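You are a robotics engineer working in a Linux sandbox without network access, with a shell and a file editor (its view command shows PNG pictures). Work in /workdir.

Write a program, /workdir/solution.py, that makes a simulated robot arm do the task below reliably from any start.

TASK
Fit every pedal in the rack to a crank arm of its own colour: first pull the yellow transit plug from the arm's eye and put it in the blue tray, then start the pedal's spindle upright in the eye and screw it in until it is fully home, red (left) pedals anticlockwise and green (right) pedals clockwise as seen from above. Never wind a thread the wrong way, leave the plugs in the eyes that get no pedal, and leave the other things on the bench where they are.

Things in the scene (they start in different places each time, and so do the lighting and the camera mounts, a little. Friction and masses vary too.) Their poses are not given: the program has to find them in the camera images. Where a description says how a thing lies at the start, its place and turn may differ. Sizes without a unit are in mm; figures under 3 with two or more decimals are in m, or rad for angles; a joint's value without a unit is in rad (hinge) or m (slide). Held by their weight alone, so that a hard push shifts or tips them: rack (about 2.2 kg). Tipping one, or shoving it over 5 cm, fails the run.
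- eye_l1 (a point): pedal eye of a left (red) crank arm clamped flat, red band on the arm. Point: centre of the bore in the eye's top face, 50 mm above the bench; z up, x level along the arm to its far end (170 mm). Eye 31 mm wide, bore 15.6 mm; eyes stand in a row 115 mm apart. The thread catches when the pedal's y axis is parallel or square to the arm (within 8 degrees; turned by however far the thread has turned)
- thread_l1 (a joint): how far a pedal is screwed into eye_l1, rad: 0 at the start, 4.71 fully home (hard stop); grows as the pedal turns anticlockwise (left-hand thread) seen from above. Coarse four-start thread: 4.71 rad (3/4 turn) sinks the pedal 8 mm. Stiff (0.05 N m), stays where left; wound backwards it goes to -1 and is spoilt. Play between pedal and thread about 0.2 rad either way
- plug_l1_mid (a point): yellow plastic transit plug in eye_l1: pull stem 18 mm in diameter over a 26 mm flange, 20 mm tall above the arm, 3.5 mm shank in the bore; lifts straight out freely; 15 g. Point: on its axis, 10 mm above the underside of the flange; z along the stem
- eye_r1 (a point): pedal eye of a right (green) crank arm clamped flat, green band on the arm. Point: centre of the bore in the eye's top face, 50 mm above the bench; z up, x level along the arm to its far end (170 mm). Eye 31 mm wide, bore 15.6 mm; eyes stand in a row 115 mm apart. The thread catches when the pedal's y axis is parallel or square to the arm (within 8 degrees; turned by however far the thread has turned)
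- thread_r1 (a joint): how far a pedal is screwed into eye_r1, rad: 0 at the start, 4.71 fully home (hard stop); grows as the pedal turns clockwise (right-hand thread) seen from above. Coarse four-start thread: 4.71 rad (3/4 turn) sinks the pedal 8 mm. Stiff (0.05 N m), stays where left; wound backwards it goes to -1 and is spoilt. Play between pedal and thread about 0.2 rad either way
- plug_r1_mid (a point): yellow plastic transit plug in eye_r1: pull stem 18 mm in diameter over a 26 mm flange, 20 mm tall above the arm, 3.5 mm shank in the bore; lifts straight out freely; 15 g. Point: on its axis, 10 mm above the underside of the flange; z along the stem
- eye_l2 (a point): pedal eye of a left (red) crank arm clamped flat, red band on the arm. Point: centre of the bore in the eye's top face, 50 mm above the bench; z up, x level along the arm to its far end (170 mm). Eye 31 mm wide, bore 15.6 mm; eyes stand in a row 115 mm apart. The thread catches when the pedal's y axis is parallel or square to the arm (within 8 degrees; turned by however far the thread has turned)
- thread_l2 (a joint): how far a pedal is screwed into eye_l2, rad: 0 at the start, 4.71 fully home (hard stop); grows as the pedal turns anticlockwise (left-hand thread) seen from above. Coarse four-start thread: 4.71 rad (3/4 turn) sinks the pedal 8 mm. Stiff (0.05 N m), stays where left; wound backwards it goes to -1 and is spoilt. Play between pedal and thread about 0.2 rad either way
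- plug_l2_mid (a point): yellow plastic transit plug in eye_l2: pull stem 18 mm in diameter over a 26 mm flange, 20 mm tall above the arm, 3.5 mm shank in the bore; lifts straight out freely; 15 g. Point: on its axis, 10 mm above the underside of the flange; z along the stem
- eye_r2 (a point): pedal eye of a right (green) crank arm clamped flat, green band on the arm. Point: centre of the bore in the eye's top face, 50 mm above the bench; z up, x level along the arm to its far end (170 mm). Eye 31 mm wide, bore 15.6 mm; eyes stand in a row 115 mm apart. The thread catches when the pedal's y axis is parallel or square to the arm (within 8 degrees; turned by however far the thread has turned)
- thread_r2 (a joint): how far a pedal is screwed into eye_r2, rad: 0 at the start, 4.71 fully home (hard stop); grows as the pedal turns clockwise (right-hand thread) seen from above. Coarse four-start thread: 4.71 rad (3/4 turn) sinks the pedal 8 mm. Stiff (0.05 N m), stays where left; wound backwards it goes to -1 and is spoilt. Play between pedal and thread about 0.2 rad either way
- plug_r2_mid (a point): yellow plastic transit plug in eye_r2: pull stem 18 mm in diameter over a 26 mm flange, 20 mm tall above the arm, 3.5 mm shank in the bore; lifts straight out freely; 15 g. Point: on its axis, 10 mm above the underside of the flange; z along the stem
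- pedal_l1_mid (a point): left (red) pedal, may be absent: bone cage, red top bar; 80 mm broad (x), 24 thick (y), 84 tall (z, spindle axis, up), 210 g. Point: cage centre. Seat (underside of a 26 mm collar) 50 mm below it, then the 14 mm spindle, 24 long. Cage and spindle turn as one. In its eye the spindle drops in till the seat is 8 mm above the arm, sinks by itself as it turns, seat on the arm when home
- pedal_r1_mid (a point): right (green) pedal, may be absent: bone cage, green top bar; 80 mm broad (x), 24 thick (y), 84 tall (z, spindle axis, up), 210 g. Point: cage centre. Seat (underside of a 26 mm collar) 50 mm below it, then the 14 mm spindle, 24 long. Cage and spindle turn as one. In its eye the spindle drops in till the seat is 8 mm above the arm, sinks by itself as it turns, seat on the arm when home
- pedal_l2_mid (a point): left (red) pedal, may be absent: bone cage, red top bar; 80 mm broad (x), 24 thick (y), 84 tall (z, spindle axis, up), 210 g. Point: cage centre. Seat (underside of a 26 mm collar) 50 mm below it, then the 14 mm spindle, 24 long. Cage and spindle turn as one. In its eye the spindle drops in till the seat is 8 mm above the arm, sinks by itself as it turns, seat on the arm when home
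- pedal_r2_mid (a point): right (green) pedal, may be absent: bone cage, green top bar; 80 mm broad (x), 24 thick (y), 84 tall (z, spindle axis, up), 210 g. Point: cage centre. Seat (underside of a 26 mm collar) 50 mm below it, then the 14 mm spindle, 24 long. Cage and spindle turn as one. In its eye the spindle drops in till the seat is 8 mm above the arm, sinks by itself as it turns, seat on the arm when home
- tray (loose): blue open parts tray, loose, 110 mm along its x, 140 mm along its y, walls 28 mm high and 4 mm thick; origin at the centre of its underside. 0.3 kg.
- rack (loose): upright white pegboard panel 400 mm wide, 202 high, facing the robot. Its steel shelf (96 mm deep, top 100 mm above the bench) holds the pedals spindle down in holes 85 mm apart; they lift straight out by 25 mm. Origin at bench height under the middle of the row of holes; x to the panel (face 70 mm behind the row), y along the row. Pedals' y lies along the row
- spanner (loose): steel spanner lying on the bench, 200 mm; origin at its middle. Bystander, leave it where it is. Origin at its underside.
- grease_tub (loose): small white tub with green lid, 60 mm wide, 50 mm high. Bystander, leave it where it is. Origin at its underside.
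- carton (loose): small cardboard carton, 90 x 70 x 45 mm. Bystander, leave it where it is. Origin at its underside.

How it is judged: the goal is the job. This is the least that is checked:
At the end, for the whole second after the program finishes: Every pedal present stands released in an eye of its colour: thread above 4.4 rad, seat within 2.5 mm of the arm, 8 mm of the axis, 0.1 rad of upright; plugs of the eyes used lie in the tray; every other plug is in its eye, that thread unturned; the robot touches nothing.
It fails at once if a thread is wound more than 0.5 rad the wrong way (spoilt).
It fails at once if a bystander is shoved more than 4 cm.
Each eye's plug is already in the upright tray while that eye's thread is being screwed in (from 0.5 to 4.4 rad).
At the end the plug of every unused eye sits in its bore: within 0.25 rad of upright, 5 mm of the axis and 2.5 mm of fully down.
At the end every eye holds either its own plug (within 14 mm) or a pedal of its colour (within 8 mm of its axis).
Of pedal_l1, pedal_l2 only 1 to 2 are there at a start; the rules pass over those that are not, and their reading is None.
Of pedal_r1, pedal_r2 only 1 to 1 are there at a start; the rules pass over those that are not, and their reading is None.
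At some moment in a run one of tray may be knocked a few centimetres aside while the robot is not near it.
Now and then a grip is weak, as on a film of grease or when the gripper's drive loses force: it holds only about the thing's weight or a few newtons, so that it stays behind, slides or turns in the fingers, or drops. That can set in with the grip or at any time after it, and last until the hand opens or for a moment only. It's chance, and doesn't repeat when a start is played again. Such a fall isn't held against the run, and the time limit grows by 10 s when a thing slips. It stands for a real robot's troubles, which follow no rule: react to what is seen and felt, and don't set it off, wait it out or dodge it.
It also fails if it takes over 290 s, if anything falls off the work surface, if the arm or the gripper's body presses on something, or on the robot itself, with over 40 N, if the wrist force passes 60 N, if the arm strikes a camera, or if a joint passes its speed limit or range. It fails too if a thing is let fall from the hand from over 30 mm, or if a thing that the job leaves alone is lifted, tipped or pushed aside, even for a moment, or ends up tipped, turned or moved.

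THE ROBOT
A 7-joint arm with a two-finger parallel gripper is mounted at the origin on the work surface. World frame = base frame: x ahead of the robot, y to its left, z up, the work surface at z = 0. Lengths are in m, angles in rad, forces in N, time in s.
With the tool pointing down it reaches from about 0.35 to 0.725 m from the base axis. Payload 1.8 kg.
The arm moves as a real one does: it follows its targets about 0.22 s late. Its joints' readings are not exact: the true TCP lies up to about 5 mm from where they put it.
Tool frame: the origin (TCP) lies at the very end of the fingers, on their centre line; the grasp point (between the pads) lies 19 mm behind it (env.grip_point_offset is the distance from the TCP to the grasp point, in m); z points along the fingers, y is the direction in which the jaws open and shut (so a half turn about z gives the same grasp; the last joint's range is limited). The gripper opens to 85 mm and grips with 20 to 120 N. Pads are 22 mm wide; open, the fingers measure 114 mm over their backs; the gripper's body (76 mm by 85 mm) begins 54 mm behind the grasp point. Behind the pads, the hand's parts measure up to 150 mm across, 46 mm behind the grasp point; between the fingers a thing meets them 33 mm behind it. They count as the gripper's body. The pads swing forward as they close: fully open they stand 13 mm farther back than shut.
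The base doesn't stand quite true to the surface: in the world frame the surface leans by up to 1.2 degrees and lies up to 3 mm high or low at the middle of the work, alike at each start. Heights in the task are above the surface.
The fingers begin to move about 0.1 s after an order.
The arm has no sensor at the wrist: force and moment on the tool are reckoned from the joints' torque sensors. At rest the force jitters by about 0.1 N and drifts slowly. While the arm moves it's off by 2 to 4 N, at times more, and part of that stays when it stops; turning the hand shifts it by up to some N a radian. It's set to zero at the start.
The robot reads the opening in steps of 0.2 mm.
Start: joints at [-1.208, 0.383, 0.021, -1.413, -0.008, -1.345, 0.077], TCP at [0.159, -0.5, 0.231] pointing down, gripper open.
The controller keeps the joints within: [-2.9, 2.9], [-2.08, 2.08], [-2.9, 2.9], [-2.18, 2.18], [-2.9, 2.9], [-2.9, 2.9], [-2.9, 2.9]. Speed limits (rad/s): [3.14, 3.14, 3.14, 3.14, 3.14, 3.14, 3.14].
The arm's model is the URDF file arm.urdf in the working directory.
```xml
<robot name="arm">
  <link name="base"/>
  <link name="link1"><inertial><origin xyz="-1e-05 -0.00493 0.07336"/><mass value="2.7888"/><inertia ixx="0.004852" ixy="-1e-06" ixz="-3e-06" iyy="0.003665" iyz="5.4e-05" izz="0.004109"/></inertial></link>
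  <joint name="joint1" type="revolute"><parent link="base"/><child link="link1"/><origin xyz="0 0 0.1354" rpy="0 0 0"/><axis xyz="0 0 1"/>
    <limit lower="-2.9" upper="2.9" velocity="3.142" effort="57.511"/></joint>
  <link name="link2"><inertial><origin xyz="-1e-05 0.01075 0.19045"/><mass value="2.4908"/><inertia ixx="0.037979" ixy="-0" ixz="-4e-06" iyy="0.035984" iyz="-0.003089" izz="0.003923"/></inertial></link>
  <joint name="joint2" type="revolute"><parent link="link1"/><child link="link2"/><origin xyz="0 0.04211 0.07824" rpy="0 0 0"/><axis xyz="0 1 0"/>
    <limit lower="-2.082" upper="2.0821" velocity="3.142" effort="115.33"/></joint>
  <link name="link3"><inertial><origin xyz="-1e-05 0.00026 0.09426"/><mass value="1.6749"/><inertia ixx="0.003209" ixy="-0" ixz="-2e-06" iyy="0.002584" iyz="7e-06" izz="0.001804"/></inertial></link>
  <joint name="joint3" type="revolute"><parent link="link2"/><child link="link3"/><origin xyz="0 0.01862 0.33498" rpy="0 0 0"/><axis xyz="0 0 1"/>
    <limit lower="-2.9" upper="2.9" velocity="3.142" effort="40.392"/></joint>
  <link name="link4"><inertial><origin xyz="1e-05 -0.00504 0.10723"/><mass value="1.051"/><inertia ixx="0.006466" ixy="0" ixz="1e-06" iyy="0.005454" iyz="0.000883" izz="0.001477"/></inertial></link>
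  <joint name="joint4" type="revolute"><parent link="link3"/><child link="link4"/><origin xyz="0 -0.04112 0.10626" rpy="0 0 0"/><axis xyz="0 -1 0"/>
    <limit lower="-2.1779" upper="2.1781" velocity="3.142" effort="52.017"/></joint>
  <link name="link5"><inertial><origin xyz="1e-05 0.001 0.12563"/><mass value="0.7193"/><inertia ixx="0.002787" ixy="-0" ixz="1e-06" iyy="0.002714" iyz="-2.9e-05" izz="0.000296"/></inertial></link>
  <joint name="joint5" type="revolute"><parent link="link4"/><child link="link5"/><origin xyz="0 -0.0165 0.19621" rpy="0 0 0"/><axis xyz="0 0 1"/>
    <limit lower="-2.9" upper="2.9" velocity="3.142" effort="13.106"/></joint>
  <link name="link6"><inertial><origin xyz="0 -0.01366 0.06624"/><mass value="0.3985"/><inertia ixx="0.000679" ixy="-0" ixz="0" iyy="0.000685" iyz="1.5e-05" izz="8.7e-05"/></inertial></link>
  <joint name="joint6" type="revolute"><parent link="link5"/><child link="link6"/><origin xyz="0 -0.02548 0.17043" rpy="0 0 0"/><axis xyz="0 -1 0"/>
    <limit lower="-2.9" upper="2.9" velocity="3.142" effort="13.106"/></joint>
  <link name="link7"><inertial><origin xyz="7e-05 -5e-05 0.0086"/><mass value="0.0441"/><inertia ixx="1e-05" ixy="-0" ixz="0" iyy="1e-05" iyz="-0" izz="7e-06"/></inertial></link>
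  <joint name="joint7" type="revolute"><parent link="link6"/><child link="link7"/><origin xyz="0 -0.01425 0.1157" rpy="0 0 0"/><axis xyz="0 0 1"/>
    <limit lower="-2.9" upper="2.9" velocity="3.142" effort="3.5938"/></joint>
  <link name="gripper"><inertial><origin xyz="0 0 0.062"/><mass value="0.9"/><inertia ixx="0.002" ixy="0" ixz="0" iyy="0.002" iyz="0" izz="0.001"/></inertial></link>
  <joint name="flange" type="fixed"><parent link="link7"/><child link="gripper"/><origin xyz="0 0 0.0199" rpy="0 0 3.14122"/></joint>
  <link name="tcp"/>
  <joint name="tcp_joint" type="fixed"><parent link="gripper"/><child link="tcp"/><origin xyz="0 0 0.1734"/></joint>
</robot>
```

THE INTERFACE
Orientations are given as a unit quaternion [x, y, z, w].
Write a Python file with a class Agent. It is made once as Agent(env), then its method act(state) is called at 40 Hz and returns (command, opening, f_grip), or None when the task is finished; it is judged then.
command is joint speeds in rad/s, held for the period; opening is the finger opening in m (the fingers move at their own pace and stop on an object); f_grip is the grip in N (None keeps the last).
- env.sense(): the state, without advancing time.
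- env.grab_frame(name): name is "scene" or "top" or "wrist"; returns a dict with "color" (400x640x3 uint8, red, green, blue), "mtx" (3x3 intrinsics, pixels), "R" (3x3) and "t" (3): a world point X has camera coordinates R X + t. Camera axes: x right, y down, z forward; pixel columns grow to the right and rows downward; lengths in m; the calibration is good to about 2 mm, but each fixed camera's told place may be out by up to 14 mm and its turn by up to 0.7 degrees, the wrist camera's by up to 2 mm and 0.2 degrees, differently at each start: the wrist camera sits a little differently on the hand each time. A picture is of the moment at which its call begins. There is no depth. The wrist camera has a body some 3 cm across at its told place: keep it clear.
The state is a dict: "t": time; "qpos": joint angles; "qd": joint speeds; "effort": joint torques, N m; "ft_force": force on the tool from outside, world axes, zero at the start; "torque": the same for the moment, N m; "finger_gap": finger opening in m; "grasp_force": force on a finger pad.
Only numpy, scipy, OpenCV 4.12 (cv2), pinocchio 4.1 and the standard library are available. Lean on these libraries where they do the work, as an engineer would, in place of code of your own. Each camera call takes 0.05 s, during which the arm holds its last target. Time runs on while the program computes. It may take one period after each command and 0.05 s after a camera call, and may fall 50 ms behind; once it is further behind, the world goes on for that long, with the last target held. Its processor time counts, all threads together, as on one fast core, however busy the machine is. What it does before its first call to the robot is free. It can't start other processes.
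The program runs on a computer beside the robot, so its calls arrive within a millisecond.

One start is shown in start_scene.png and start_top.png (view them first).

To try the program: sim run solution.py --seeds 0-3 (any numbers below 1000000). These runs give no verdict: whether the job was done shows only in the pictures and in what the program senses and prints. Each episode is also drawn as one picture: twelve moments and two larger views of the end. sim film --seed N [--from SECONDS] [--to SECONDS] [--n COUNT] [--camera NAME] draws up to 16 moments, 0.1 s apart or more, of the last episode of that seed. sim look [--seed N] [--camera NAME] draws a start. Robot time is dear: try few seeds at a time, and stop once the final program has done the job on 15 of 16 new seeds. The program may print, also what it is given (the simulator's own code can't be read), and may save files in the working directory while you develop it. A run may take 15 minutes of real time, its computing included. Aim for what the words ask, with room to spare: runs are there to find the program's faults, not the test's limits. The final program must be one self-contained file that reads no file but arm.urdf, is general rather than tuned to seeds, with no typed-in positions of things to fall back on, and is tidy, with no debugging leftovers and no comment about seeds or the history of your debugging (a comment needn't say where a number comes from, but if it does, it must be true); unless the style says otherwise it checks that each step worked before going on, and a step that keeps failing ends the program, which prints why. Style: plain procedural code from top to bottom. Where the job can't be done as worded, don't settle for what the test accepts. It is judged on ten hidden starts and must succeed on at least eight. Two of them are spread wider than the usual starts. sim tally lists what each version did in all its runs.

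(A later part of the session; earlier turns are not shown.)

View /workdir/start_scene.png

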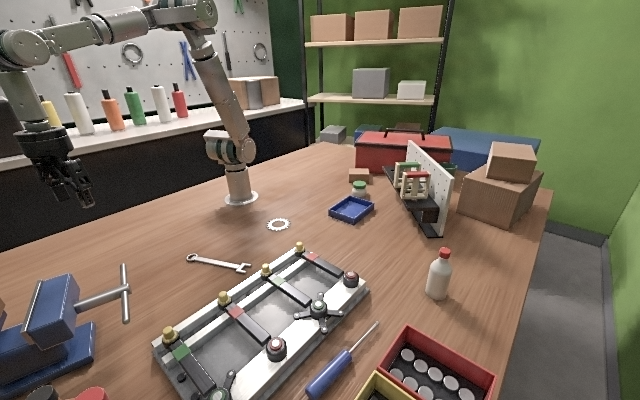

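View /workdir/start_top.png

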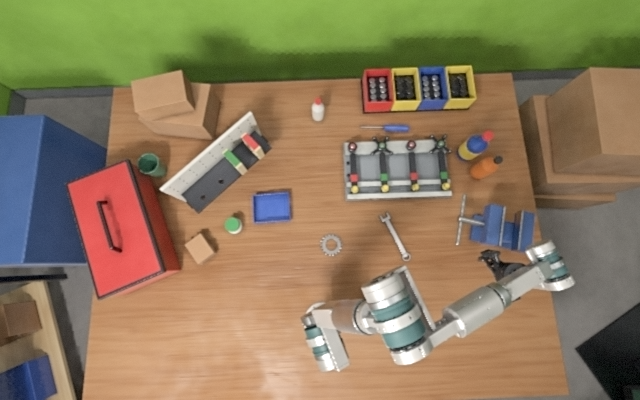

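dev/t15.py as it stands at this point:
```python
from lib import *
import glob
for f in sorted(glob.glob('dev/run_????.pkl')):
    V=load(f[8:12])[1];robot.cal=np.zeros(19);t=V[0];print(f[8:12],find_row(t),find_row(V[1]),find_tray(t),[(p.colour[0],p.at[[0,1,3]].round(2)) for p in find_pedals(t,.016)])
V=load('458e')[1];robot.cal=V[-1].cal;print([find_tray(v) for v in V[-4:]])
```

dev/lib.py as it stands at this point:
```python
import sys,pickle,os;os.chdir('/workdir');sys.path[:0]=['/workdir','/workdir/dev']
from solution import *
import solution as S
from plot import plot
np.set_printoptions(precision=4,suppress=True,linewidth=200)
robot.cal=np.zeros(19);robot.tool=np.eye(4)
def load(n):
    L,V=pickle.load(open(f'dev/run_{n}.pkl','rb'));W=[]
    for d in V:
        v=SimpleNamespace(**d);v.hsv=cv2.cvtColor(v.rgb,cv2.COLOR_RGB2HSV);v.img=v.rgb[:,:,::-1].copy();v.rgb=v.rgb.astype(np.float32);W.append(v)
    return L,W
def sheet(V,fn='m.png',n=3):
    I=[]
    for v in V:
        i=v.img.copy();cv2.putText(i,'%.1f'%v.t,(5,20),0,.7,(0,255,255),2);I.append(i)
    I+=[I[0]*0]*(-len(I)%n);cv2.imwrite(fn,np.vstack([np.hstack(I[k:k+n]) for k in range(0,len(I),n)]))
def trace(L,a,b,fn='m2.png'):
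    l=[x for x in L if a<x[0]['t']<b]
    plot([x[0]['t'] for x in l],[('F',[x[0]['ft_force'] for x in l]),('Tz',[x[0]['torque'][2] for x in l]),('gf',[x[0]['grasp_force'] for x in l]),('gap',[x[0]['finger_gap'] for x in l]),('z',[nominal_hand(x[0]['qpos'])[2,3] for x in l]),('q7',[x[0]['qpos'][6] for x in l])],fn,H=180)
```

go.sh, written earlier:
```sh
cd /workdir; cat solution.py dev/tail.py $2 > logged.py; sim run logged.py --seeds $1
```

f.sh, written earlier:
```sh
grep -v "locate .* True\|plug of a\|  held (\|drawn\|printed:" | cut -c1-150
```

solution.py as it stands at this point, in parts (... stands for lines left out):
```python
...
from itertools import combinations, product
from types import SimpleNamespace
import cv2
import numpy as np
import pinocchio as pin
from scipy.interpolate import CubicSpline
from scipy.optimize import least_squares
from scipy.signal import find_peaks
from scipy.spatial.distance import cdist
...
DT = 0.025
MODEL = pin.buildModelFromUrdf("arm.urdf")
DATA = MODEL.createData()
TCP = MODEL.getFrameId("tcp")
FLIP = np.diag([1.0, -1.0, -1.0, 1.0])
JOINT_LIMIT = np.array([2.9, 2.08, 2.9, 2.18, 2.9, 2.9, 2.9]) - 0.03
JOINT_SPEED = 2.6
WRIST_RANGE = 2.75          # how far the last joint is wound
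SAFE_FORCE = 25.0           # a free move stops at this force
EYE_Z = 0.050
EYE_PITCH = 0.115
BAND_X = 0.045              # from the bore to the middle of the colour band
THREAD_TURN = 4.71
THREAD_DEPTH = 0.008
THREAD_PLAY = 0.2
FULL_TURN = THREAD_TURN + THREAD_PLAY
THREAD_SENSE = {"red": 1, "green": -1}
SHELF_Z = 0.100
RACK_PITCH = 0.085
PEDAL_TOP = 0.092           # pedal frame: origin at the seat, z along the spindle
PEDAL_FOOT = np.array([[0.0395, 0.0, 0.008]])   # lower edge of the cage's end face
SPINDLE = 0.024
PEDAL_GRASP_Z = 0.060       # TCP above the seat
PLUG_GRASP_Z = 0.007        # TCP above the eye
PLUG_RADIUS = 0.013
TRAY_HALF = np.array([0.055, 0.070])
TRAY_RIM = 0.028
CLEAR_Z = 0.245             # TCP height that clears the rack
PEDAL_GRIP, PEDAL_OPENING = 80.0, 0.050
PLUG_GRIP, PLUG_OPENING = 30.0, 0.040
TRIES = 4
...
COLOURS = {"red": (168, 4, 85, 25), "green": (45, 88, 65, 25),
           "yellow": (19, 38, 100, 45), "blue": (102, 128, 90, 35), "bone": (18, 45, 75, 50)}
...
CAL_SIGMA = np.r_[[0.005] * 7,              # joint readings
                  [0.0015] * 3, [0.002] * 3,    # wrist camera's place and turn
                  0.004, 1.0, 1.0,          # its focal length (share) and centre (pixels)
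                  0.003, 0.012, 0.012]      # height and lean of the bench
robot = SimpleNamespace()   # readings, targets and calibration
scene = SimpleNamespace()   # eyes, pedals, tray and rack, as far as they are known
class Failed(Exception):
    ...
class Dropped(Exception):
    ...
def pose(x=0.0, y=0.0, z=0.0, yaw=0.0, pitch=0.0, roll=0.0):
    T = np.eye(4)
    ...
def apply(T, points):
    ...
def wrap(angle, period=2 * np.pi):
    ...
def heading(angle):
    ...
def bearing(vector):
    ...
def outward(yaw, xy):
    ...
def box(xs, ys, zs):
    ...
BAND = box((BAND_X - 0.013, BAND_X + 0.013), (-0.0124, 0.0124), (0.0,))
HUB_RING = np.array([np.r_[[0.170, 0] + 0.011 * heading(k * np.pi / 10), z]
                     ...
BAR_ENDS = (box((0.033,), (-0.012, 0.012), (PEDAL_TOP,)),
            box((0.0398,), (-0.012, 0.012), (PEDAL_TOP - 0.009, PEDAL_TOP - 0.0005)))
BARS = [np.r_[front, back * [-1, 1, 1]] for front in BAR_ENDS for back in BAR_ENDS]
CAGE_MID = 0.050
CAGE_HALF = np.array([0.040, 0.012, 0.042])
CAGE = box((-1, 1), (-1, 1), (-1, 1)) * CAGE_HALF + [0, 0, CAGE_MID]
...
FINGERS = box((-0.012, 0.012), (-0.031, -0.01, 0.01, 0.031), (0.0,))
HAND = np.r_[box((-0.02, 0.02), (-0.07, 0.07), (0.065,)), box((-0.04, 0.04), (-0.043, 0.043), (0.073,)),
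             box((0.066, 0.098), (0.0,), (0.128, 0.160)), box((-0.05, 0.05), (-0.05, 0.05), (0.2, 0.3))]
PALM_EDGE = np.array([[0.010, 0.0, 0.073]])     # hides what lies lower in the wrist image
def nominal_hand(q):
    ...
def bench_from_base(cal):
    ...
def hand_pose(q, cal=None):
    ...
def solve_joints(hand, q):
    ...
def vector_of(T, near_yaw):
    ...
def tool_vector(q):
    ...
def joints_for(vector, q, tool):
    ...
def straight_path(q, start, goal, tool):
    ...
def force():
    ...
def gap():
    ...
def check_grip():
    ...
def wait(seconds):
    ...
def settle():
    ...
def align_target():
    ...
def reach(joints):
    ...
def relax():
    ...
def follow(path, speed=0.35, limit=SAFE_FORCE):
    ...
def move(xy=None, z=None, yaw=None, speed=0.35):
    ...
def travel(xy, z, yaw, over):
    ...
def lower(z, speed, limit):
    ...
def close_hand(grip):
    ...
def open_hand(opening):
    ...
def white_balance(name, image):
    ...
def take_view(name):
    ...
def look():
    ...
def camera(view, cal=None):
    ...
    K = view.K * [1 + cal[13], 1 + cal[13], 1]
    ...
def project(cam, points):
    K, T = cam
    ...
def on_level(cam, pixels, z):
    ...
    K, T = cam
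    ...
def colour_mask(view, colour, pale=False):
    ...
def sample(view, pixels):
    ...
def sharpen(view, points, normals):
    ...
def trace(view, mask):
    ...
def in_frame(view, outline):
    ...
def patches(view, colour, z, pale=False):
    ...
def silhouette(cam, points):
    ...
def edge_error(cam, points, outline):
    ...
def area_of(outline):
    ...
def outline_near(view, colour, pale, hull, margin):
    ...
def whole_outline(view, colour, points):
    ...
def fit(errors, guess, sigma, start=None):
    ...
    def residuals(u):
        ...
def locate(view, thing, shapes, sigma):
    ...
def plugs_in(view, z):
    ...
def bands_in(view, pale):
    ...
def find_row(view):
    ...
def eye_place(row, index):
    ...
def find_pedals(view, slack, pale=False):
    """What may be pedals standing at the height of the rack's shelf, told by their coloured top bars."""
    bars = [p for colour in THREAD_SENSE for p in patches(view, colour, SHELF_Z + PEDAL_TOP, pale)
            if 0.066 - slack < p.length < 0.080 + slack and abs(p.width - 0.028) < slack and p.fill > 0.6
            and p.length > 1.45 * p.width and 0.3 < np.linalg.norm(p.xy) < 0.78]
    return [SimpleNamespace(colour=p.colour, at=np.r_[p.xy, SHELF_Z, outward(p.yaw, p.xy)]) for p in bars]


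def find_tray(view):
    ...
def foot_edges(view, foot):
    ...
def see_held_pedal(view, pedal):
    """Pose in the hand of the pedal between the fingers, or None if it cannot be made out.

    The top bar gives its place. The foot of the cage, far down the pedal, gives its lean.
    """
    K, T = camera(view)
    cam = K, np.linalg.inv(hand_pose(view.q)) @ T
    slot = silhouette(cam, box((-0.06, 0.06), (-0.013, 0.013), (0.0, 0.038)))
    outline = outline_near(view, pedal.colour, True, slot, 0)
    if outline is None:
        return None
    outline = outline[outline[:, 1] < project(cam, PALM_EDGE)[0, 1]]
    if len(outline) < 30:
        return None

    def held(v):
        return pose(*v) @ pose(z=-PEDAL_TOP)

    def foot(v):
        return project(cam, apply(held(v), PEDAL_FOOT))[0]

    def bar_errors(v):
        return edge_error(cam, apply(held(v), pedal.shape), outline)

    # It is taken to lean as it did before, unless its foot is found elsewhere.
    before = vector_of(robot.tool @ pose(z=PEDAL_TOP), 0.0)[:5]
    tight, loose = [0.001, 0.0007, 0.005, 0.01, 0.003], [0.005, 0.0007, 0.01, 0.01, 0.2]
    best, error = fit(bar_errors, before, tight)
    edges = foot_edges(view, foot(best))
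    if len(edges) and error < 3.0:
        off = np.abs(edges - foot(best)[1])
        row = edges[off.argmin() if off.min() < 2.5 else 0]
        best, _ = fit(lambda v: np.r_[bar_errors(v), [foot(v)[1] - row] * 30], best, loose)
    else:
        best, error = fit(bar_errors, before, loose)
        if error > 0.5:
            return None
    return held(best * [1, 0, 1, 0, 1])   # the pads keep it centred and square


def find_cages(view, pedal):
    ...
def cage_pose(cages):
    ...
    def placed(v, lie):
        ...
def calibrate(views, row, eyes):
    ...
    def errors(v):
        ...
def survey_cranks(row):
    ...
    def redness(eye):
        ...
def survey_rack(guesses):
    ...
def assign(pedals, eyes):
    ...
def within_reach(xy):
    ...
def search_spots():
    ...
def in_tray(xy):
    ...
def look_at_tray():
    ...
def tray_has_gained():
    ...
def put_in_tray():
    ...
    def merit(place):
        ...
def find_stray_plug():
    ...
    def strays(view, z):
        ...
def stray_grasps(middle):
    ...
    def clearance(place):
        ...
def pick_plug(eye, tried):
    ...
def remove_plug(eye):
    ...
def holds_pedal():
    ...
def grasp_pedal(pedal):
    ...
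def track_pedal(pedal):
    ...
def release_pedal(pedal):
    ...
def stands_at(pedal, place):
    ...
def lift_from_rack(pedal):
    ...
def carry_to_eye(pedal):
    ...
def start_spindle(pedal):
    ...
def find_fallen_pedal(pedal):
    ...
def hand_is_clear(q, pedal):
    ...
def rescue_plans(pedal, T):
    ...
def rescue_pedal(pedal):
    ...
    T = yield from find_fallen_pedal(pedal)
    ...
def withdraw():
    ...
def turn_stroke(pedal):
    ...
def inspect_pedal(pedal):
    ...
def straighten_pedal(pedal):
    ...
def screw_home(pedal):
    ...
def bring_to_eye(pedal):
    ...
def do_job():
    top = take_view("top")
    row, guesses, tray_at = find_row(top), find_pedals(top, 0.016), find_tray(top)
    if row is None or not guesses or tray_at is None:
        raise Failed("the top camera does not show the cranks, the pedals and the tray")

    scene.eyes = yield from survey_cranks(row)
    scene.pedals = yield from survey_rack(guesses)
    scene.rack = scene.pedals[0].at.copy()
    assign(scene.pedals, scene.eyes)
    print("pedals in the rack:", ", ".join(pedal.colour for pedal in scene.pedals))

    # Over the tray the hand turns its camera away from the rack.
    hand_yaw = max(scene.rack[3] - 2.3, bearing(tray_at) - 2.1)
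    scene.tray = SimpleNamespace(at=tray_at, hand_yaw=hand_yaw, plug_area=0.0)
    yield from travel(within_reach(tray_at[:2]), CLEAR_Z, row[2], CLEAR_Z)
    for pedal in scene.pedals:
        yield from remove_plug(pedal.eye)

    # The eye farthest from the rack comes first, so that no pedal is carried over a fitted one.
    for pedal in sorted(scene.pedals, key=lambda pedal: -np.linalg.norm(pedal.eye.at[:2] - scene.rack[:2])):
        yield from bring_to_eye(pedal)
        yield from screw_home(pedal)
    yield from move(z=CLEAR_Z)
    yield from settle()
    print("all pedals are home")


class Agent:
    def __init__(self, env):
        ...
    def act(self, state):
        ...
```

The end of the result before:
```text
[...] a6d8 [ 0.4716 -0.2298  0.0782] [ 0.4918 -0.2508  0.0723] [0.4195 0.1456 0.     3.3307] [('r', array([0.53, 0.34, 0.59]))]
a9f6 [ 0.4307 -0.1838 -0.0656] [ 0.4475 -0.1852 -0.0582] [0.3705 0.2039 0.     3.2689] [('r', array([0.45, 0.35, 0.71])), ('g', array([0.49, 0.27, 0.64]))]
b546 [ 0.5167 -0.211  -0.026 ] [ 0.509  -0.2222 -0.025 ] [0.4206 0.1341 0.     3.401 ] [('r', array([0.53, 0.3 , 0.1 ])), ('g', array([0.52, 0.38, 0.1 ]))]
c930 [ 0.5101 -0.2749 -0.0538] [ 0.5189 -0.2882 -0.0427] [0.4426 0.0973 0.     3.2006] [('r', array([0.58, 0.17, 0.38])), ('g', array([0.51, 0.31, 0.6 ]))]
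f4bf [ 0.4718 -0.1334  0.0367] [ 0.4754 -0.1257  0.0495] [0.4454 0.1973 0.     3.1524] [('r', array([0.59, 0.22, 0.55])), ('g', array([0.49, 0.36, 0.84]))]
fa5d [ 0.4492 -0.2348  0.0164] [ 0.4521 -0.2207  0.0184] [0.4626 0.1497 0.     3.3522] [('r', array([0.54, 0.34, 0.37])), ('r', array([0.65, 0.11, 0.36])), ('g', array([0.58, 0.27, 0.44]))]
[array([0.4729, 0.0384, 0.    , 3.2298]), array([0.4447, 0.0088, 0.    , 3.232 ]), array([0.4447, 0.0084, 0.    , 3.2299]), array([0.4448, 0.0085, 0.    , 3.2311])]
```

```bash
cd /workdir; python3 - <<'E'
exec(open('/workdir/dev/ed.py').read())
rep('''        return edge_error(cam, apply(held(v), pedal.shape), outline)
''','''        return weights * edge_error(cam, apply(held(v), pedal.shape), outline)
''')
rep('''    if len(outline) < 30:
        return None
''','''    if len(outline) < 30:
        return None
    # The bar's sides lie in the fingers' shade, and count for less than its near end.
    weights = np.where(outline[:, 1] < outline[:, 1].min() + 3, 1.0, 0.3)
''')
rep("[0.001, 0.0007, 0.005, 0.01, 0.003], [0.005, 0.0007, 0.01, 0.01, 0.2]","[0.0007, 0.0007, 0.005, 0.01, 0.003], [0.0015, 0.0007, 0.005, 0.01, 0.2]")
rep("if len(edges) and error < 3.0:","if len(edges) and error < 1.5:")
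rep("        if error > 0.5:\n            return None\n    return held","        if error > 0.2:\n            return None\n    return held")
rep('''    row, guesses, tray_at = find_row(top), find_pedals(top, 0.016), find_tray(top)
''','''    row, tray_at = find_row(top), find_tray(top)
    guesses = find_pedals(top, 0.016) or find_pedals(top, 0.025) or find_pedals(top, 0.025, pale=True)
''')
rep("p.length > 1.45 * p.width","p.length > 1.35 * p.width")
save()
E
python3 dev/t8.py | grep -v True | head -30; python3 dev/t15.py | cut -c 1-5,88-; bash dev/go.sh 8-13 > dev/o1.txt; bash dev/f.sh < dev/o1.txt
```

```text
    67.4 [ -1.2   0.  -62.5  -0.   -0.5   0. ] [502.8 279.5 134.2]
    69.8 [ -1.1   0.  -62.8  -0.   -0.6   0. ] [445.3  -8.  126.1]
    72.4 [ -0.9   0.  -62.3  -0.   -0.5   0. ] [446.1  -8.7  72.1]
    86.6 [ -1.7   0.  -63.   -0.   -0.3   0. ] [459.7 -10.4  55.1]
    55.1 [ -0.9   0.  -59.2   0.    0.2   0. ] [474.8 373.5 138.2]
    58.2 [ -1.3   0.  -61.2  -0.   -0.1   0. ] [ 478.8 -182.2  124. ]
    61.4 [ -1.7   0.  -62.1  -0.   -0.    0. ] [ 479.6 -182.3   66.5]
    70.5 [ -1.6   0.  -62.   -0.   -0.1   0. ] [ 479.  -181.5   56.6]
    80.2 [ -2.6   0.  -63.   -0.   -0.3   0. ] [ 477.1 -178.2   51.6]
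    62.8 [  0.3   0.  -60.6  -0.   -0.4   0. ] [541.3 284.3 136.5]
    65.7 [  0.2   0.  -60.5  -0.   -0.4   0. ] [ 501.5 -363.5  126.5]
    69.8 [  0.3   0.  -60.4  -0.   -0.4   0. ] [ 501.3 -364.2   57.9]
    52.1 [ -0.1   0.  -61.3  -0.   -0.2   0. ] [640.7 114.5 133.5]
    55.1 [ -0.6   0.  -62.2  -0.   -0.2   0. ] [ 429.6 -117.6   85.1]
    56.4 [ -0.6   0.  -62.   -0.   -0.2   0. ] [ 431.6 -118.    74.3]
    82.6 [ -0.5   0.  -61.9  -0.   -0.2   0. ] [ 428.8 -116.5   58.9]
    100.3 [  0.2   0.  -59.9  -0.   -0.4   0. ] [600.3 190.  135. ]
    103.6 [ -0.2   0.  -60.6  -0.   -0.4   0. ] [ 423.4 -233.    87.8]
    106.9 [ -0.2   0.  -60.7  -0.   -0.4   0. ] [ 423.8 -232.3   56.8]
    66.7 [ -0.2   0.  -60.8  -0.   -0.4   0. ] [650.4 206.7 134. ]
    69.7 [ -0.2   0.  -61.5  -0.   -0.5   0. ] [481.  -78.4  87.5]
    71.8 [ -0.3   0.  -61.8  -0.   -0.6   0. ] [479.  -79.   67.6]
    72.5 [ -0.2   0.  -61.3  -0.   -0.5   0. ] [478.7 -76.9  74.2]
    75.9 [ -0.4   0.  -61.8  -0.   -0.6   0. ] [479.6 -79.6  56.2]
    40.2 [  0.3   0.  -57.1  -0.   -0.1   0. ] [482.2 438.1 102.3]
    41.1 [  0.1   0.  -57.9  -0.   -0.1   0. ] [481.9 437.9 134.6]
    45 [  0.2   0.  -57.5  -0.   -0.1   0. ] [ 513.8 -249.    90.2]
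    48.8 [  0.3   0.  -57.3  -0.   -0.1   0. ] [ 511.9 -249.    57.8]
    69.4 [  0.6   0.  -59.2  -0.   -0.3   0. ] [575.9 280.7 137.8]
    67.5 [ -0.2   0.  -61.   -0.   -0.4   0. ] [623.5  70.3 135.9]
10a5 [('r', array([0.52, 0.33, 0.36])), ('r', array([0.58, 0.18, 0.43])), ('g', array([0.62, 0.1 , 0.32]))]
13b3 [('r', array([0.49, 0.21, 0.71])), ('g', array([0.54, 0.15, 0.69]))]
1ce1 [('r', array([0.49, 0.34, 0.68])), ('r', array([0.54, 0.28, 0.7 ])), ('g', array([0.59, 0.21, 0.68]))]
3e57 [('r', array([0.57, 0.14, 0.6 ])), ('g', array([0.62, 0.07, 0.61]))]
458e [('r', array([0.54, 0.21, 0.65])), ('r', array([0.64, 0.08, 0.66])), ('g', array([0.49, 0.28, 0.63]))]
6596 [('r', array([0.54, 0.34, 0.48])), ('r', array([0.65, 0.11, 0.26])), ('g', array([0.61, 0.19, 0.31]))]
6a48 [('r', array([0.62, 0.12, 0.38])), ('g', array([0.6 , 0.19, 0.36]))]
7f42 [('r', array([0.49, 0.43, 0.5 ])), ('g', array([0.54, 0.36, 0.54]))]
a6d8 [('r', array([0.53, 0.34, 0.59]))]
a9f6 [('r', array([0.45, 0.35, 0.71])), ('g', array([0.49, 0.27, 0.64]))]
b546 [('r', array([0.53, 0.3 , 0.1 ])), ('g', array([0.52, 0.38, 0.1 ]))]
c930 [('r', array([0.58, 0.17, 0.38])), ('g', array([0.51, 0.31, 0.6 ]))]
f4bf [('r', array([0.59, 0.22, 0.55])), ('g', array([0.49, 0.36, 0.84]))]
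fa5d [('r', array([0.54, 0.34, 0.37])), ('r', array([0.65, 0.11, 0.36])), ('g', array([0.58, 0.27, 0.44]))]
[array([0.4447, 0.0084, 0.    , 3.2299]), array([0.4448, 0.0085, 0.    , 3.2311])]
seed 8: ran (98.11 s, 0.31 s of it while the program computed)
  peaks (forces smoothed over 0.04 s; joint_speed as a share of its limit): {'wrist_N': 5.77, 'joint_speed': 0.62}
    10.3 calibrated on 25 sightings, median error 0.22 px
    18.8 pedals in the rack: red, green
    65.0 green pedal turned 2.92 rad, seat 3.8 mm above the arm
    70.6 green pedal turned 4.83 rad, seat 1.2 mm above the arm
    90.0 red pedal turned 2.78 rad, seat 4.0 mm above the arm
    95.7 red pedal turned 4.82 rad, seat 0.7 mm above the arm
    96.7 all pedals are home
    96.7 dev/run_f4bf.pkl [ 0.     -0.0025 -0.0007 -0.001  -0.0008  0.0023  0.0014  0.0004  0.0001 -0.0004 -0.0007 -0.0027  0.0011  0.0002 -0.0355  0.
seed 9: ran (135.77 s, 0.42 s of it while the program computed)
  peaks (forces smoothed over 0.04 s; joint_speed as a share of its limit): {'wrist_N': 7.25, 'joint_speed': 0.62}
    10.3 calibrated on 26 sightings, median error 0.28 px
    20.1 pedals in the rack: red, red, green
    76.3 green pedal turned 3.24 rad, seat 4.1 mm above the arm
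    81.6 green pedal turned 4.84 rad, seat 1.8 mm above the arm
    101.6 red pedal turned 2.15 rad, seat 5.3 mm above the arm
    107.9 red pedal turned 4.84 rad, seat 0.5 mm above the arm
    127.3 red pedal turned 2.41 rad, seat 5.0 mm above the arm
    133.4 red pedal turned 4.84 rad, seat 0.7 mm above the arm
    134.4 all pedals are home
    134.4 dev/run_458e.pkl [ 0.     -0.0025  0.003  -0.0003 -0.0013  0.0019  0.003  -0.0011  0.0003 -0.0002  0.0001 -0.0017  0.      0.0004  0.1198  0
seed 10: ran (97.2 s, 0.3 s of it while the program computed)
  peaks (forces smoothed over 0.04 s; joint_speed as a share of its limit): {'wrist_N': 5.82, 'joint_speed': 0.62}
    10.4 calibrated on 23 sightings, median error 0.21 px
    18.4 pedals in the rack: red, green
    48.4    WEAK 27.2 23.6
    60.3    weak ends 25.4 23.6
    64.0 green pedal turned 3.08 rad, seat 3.0 mm above the arm
    69.5 green pedal turned 4.84 rad, seat 0.7 mm above the arm
    74.3    WEAK 39.1 23.5
    85.2    weak ends 37.5 23.5
    88.9 red pedal turned 2.57 rad, seat 4.0 mm above the arm
    94.8 red pedal turned 4.84 rad, seat 0.8 mm above the arm
    95.8 all pedals are home
    95.8 dev/run_6a48.pkl [ 0.     -0.0031  0.0013 -0.0007 -0.0013  0.0026  0.003   0.0007 -0.0005 -0.0007  0.0004 -0.0001  0.0008 -0.0011 -0.1137  0.
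seed 11: ran (97.44 s, 0.37 s of it while the program computed)
  peaks (forces smoothed over 0.04 s; joint_speed as a share of its limit): {'wrist_N': 6.08, 'joint_speed': 0.62}
    10.1 calibrated on 25 sightings, median error 0.21 px
    18.5 pedals in the rack: red, green
    63.0 red pedal turned 2.50 rad, seat 4.0 mm above the arm
    69.0 red pedal turned 4.84 rad, seat 0.3 mm above the arm
    89.1 green pedal turned 2.47 rad, seat 4.7 mm above the arm
    95.1 green pedal turned 4.84 rad, seat 0.5 mm above the arm
    96.1 all pedals are home
    96.1 dev/run_a9f6.pkl [-0.     -0.003   0.0001 -0.0006 -0.0005  0.0016  0.0023 -0.001  -0.0009 -0.0008 -0.0004 -0.0028  0.0014 -0.0003  0.0611  0.
seed 12: ran (142.78 s, 0.33 s of it while the program computed)
  peaks (forces smoothed over 0.04 s; joint_speed as a share of its limit): {'wrist_N': 9.15, 'joint_speed': 0.62}
    10.5 calibrated on 23 sightings, median error 0.25 px
    19.6 pedals in the rack: red, red, green
    76.2 red pedal turned 2.11 rad, seat 4.6 mm above the arm
    82.5 red pedal turned 4.83 rad, seat 1.4 mm above the arm
    103.4 green pedal turned 2.88 rad, seat 3.7 mm above the arm
    109.0 green pedal turned 4.83 rad, seat 1.1 mm above the arm
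    113.7    WEAK 15.7 23.1
    114.1 the red pedal slipped from the fingers
    114.1    weak ends 0.0 0.0
    134.3 red pedal turned 2.47 rad, seat 5.1 mm above the arm
    140.3 red pedal turned 4.82 rad, seat 2.3 mm above the arm
    141.3 all pedals are home
    141.3 dev/run_c930.pkl [ 0.     -0.0026  0.0012  0.0014 -0.0017  0.0027  0.0023 -0.0004  0.0008 -0.      0.0006  0.0003  0.0006  0.0003  0.0922  0
seed 13: ran (98.11 s, 0.28 s of it while the program computed)
  peaks (forces smoothed over 0.04 s; joint_speed as a share of its limit): {'wrist_N': 6.25, 'joint_speed': 0.62}
    10.7 calibrated on 23 sightings, median error 0.22 px
    19.0 pedals in the rack: red, green
    48.1    held None
    62.9 red pedal turned 2.43 rad, seat 4.5 mm above the arm
    68.9 red pedal turned 4.82 rad, seat 0.6 mm above the arm
    89.8 green pedal turned 2.58 rad, seat 3.5 mm above the arm
    95.7 green pedal turned 4.81 rad, seat -0.1 mm above the arm
    96.7 all pedals are home
    96.7 dev/run_b546.pkl [-0.0001 -0.0019  0.0021 -0.0001 -0.0004  0.0017  0.0012 -0.0014  0.0001 -0.0001 -0.0003 -0.0021  0.0001 -0.0008 -0.0333 -0.
6 run
```

```bash
cd /workdir; awk '/^seed 12:/,/^seed 13:/' dev/o1.txt | tail -14| cut -c1-150; grep "seed 12 drawn" dev/o1.txt; cat > dev/t16.py <<'E'
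from lib import *
def near(V,t): return min(V,key=lambda v:abs(v.t-t))
A=load('c930')[1];B=load('b546')[1];C=load('458e')[1]
O=[]
for v,c in((near(A,140.3),'red'),(near(A,82.5),'red'),(near(C,81.6),'green'),(near(B,95.7),'green'),(near(B,48.1),'red')):
    robot.cal=v.cal;im=cv2.resize(v.img[130:380,285:375],None,fx=4,fy=4,interpolation=cv2.INTER_CUBIC)
    if hasattr(v,'loc'):
        col,at,a=v.loc[0];p=SimpleNamespace(colour=col,at=at);locate(v,p,*a);print(at,p.at)
        for q in project(camera(v),apply(pose(*p.at),p.shape)): cv2.circle(im,tuple(((q-[285,130]+.5)*4).astype(int)),3,(255,255,0),-1)
        for q in outline_near(v,col,False,silhouette(camera(v),apply(pose(*p.at),p.shape)),3): cv2.circle(im,tuple(((q-[285,130]+.5)*4).astype(int)),1,(255,0,0),-1)
    O.append(im)
cv2.imwrite('m.png',np.hstack(O))
robot.tool=pose(z=-.06);p=SimpleNamespace(colour='red',shape=BARS[0])
f0=S.fit;e0=S.foot_edges
S.fit=lambda *a:(lambda r:(print('fit',r),r)[1])(f0(*a));S.foot_edges=lambda v,f:(lambda r:(print('edges',f,r),r)[1])(e0(v,f))
see_held_pedal(v,p)
E
python3 dev/t16.py; cp $(grep "seed 12 drawn" dev/o1.txt | awk '{print $NF}') m2.png
```

View /workdir/m.png

View /workdir/m2.png

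```text
    113.7    WEAK 15.7 23.1
    114.1 the red pedal slipped from the fingers
    114.1    weak ends 0.0 0.0
    117.0    locate red True [-0.9 -1.3  0.1 -3.3] [582.5 162.5 100.9 493.6] [6, np.float64(0.033)]
    119.7    held (array([  1.3,   0. , -58.6,  -0. ,  -0.4,   0. ]), 'seat', array([583.3, 163. , 138.3]))
    122.0    held (array([  1.1,   0. , -60. ,  -0. ,  -0.6,   0. ]), 'seat', array([ 527.5, -115.3,  123.5]))
    127.2    held (array([  1.1,   0. , -60. ,  -0. ,  -0.6,   0. ]), 'seat', array([ 527.5, -116.1,   57.9]))
    134.3    locate red True [  -0.2    0.4   -1.4 -192.6] [ 527.4 -115.6   55.1 -707.1] [6, np.float64(-0.033)]
    134.3 red pedal turned 2.47 rad, seat 5.1 mm above the arm
    140.3    locate red True [ -0.1   0.4   0.5 -83.5] [ 527.5 -115.6   52.2 1641.7] [6, np.float64(-0.033)]
    140.3 red pedal turned 4.82 rad, seat 2.3 mm above the arm
    141.3 all pedals are home
    141.3 dev/run_c930.pkl [ 0.     -0.0026  0.0012  0.0014 -0.0017  0.0027  0.0023 -0.0004  0.0008 -0.      0.0006  0.0003  0.0006  0.0003  0.0922  0
seed 13: ran (98.11 s, 0.28 s of it while the program computed)
seed 12 drawn, picture: /workdir/pics/film_28_12.png
[ 0.5276 -0.116   0.0518  1.7252] [ 0.5274 -0.1156  0.0522  1.6417]
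[ 0.5185 -0.3467  0.0505  1.7285] [ 0.5185 -0.3462  0.0514  1.6542]
[ 0.4367 -0.3452  0.0519 -1.7164] [ 0.4367 -0.3449  0.0517 -1.6553]
[ 0.5152 -0.0463  0.0501 -1.7905] [ 0.5162 -0.0461  0.0499 -1.723 ]
fit (array([ 0.0002, -0.    ,  0.0318, -0.0026, -0.    ]), np.float64(0.21879290692859285))
edges [330.8379 165.5251] []
fit (array([ 0.0007, -0.    ,  0.0321, -0.0022, -0.0235]), np.float64(0.23548702899931584))
```

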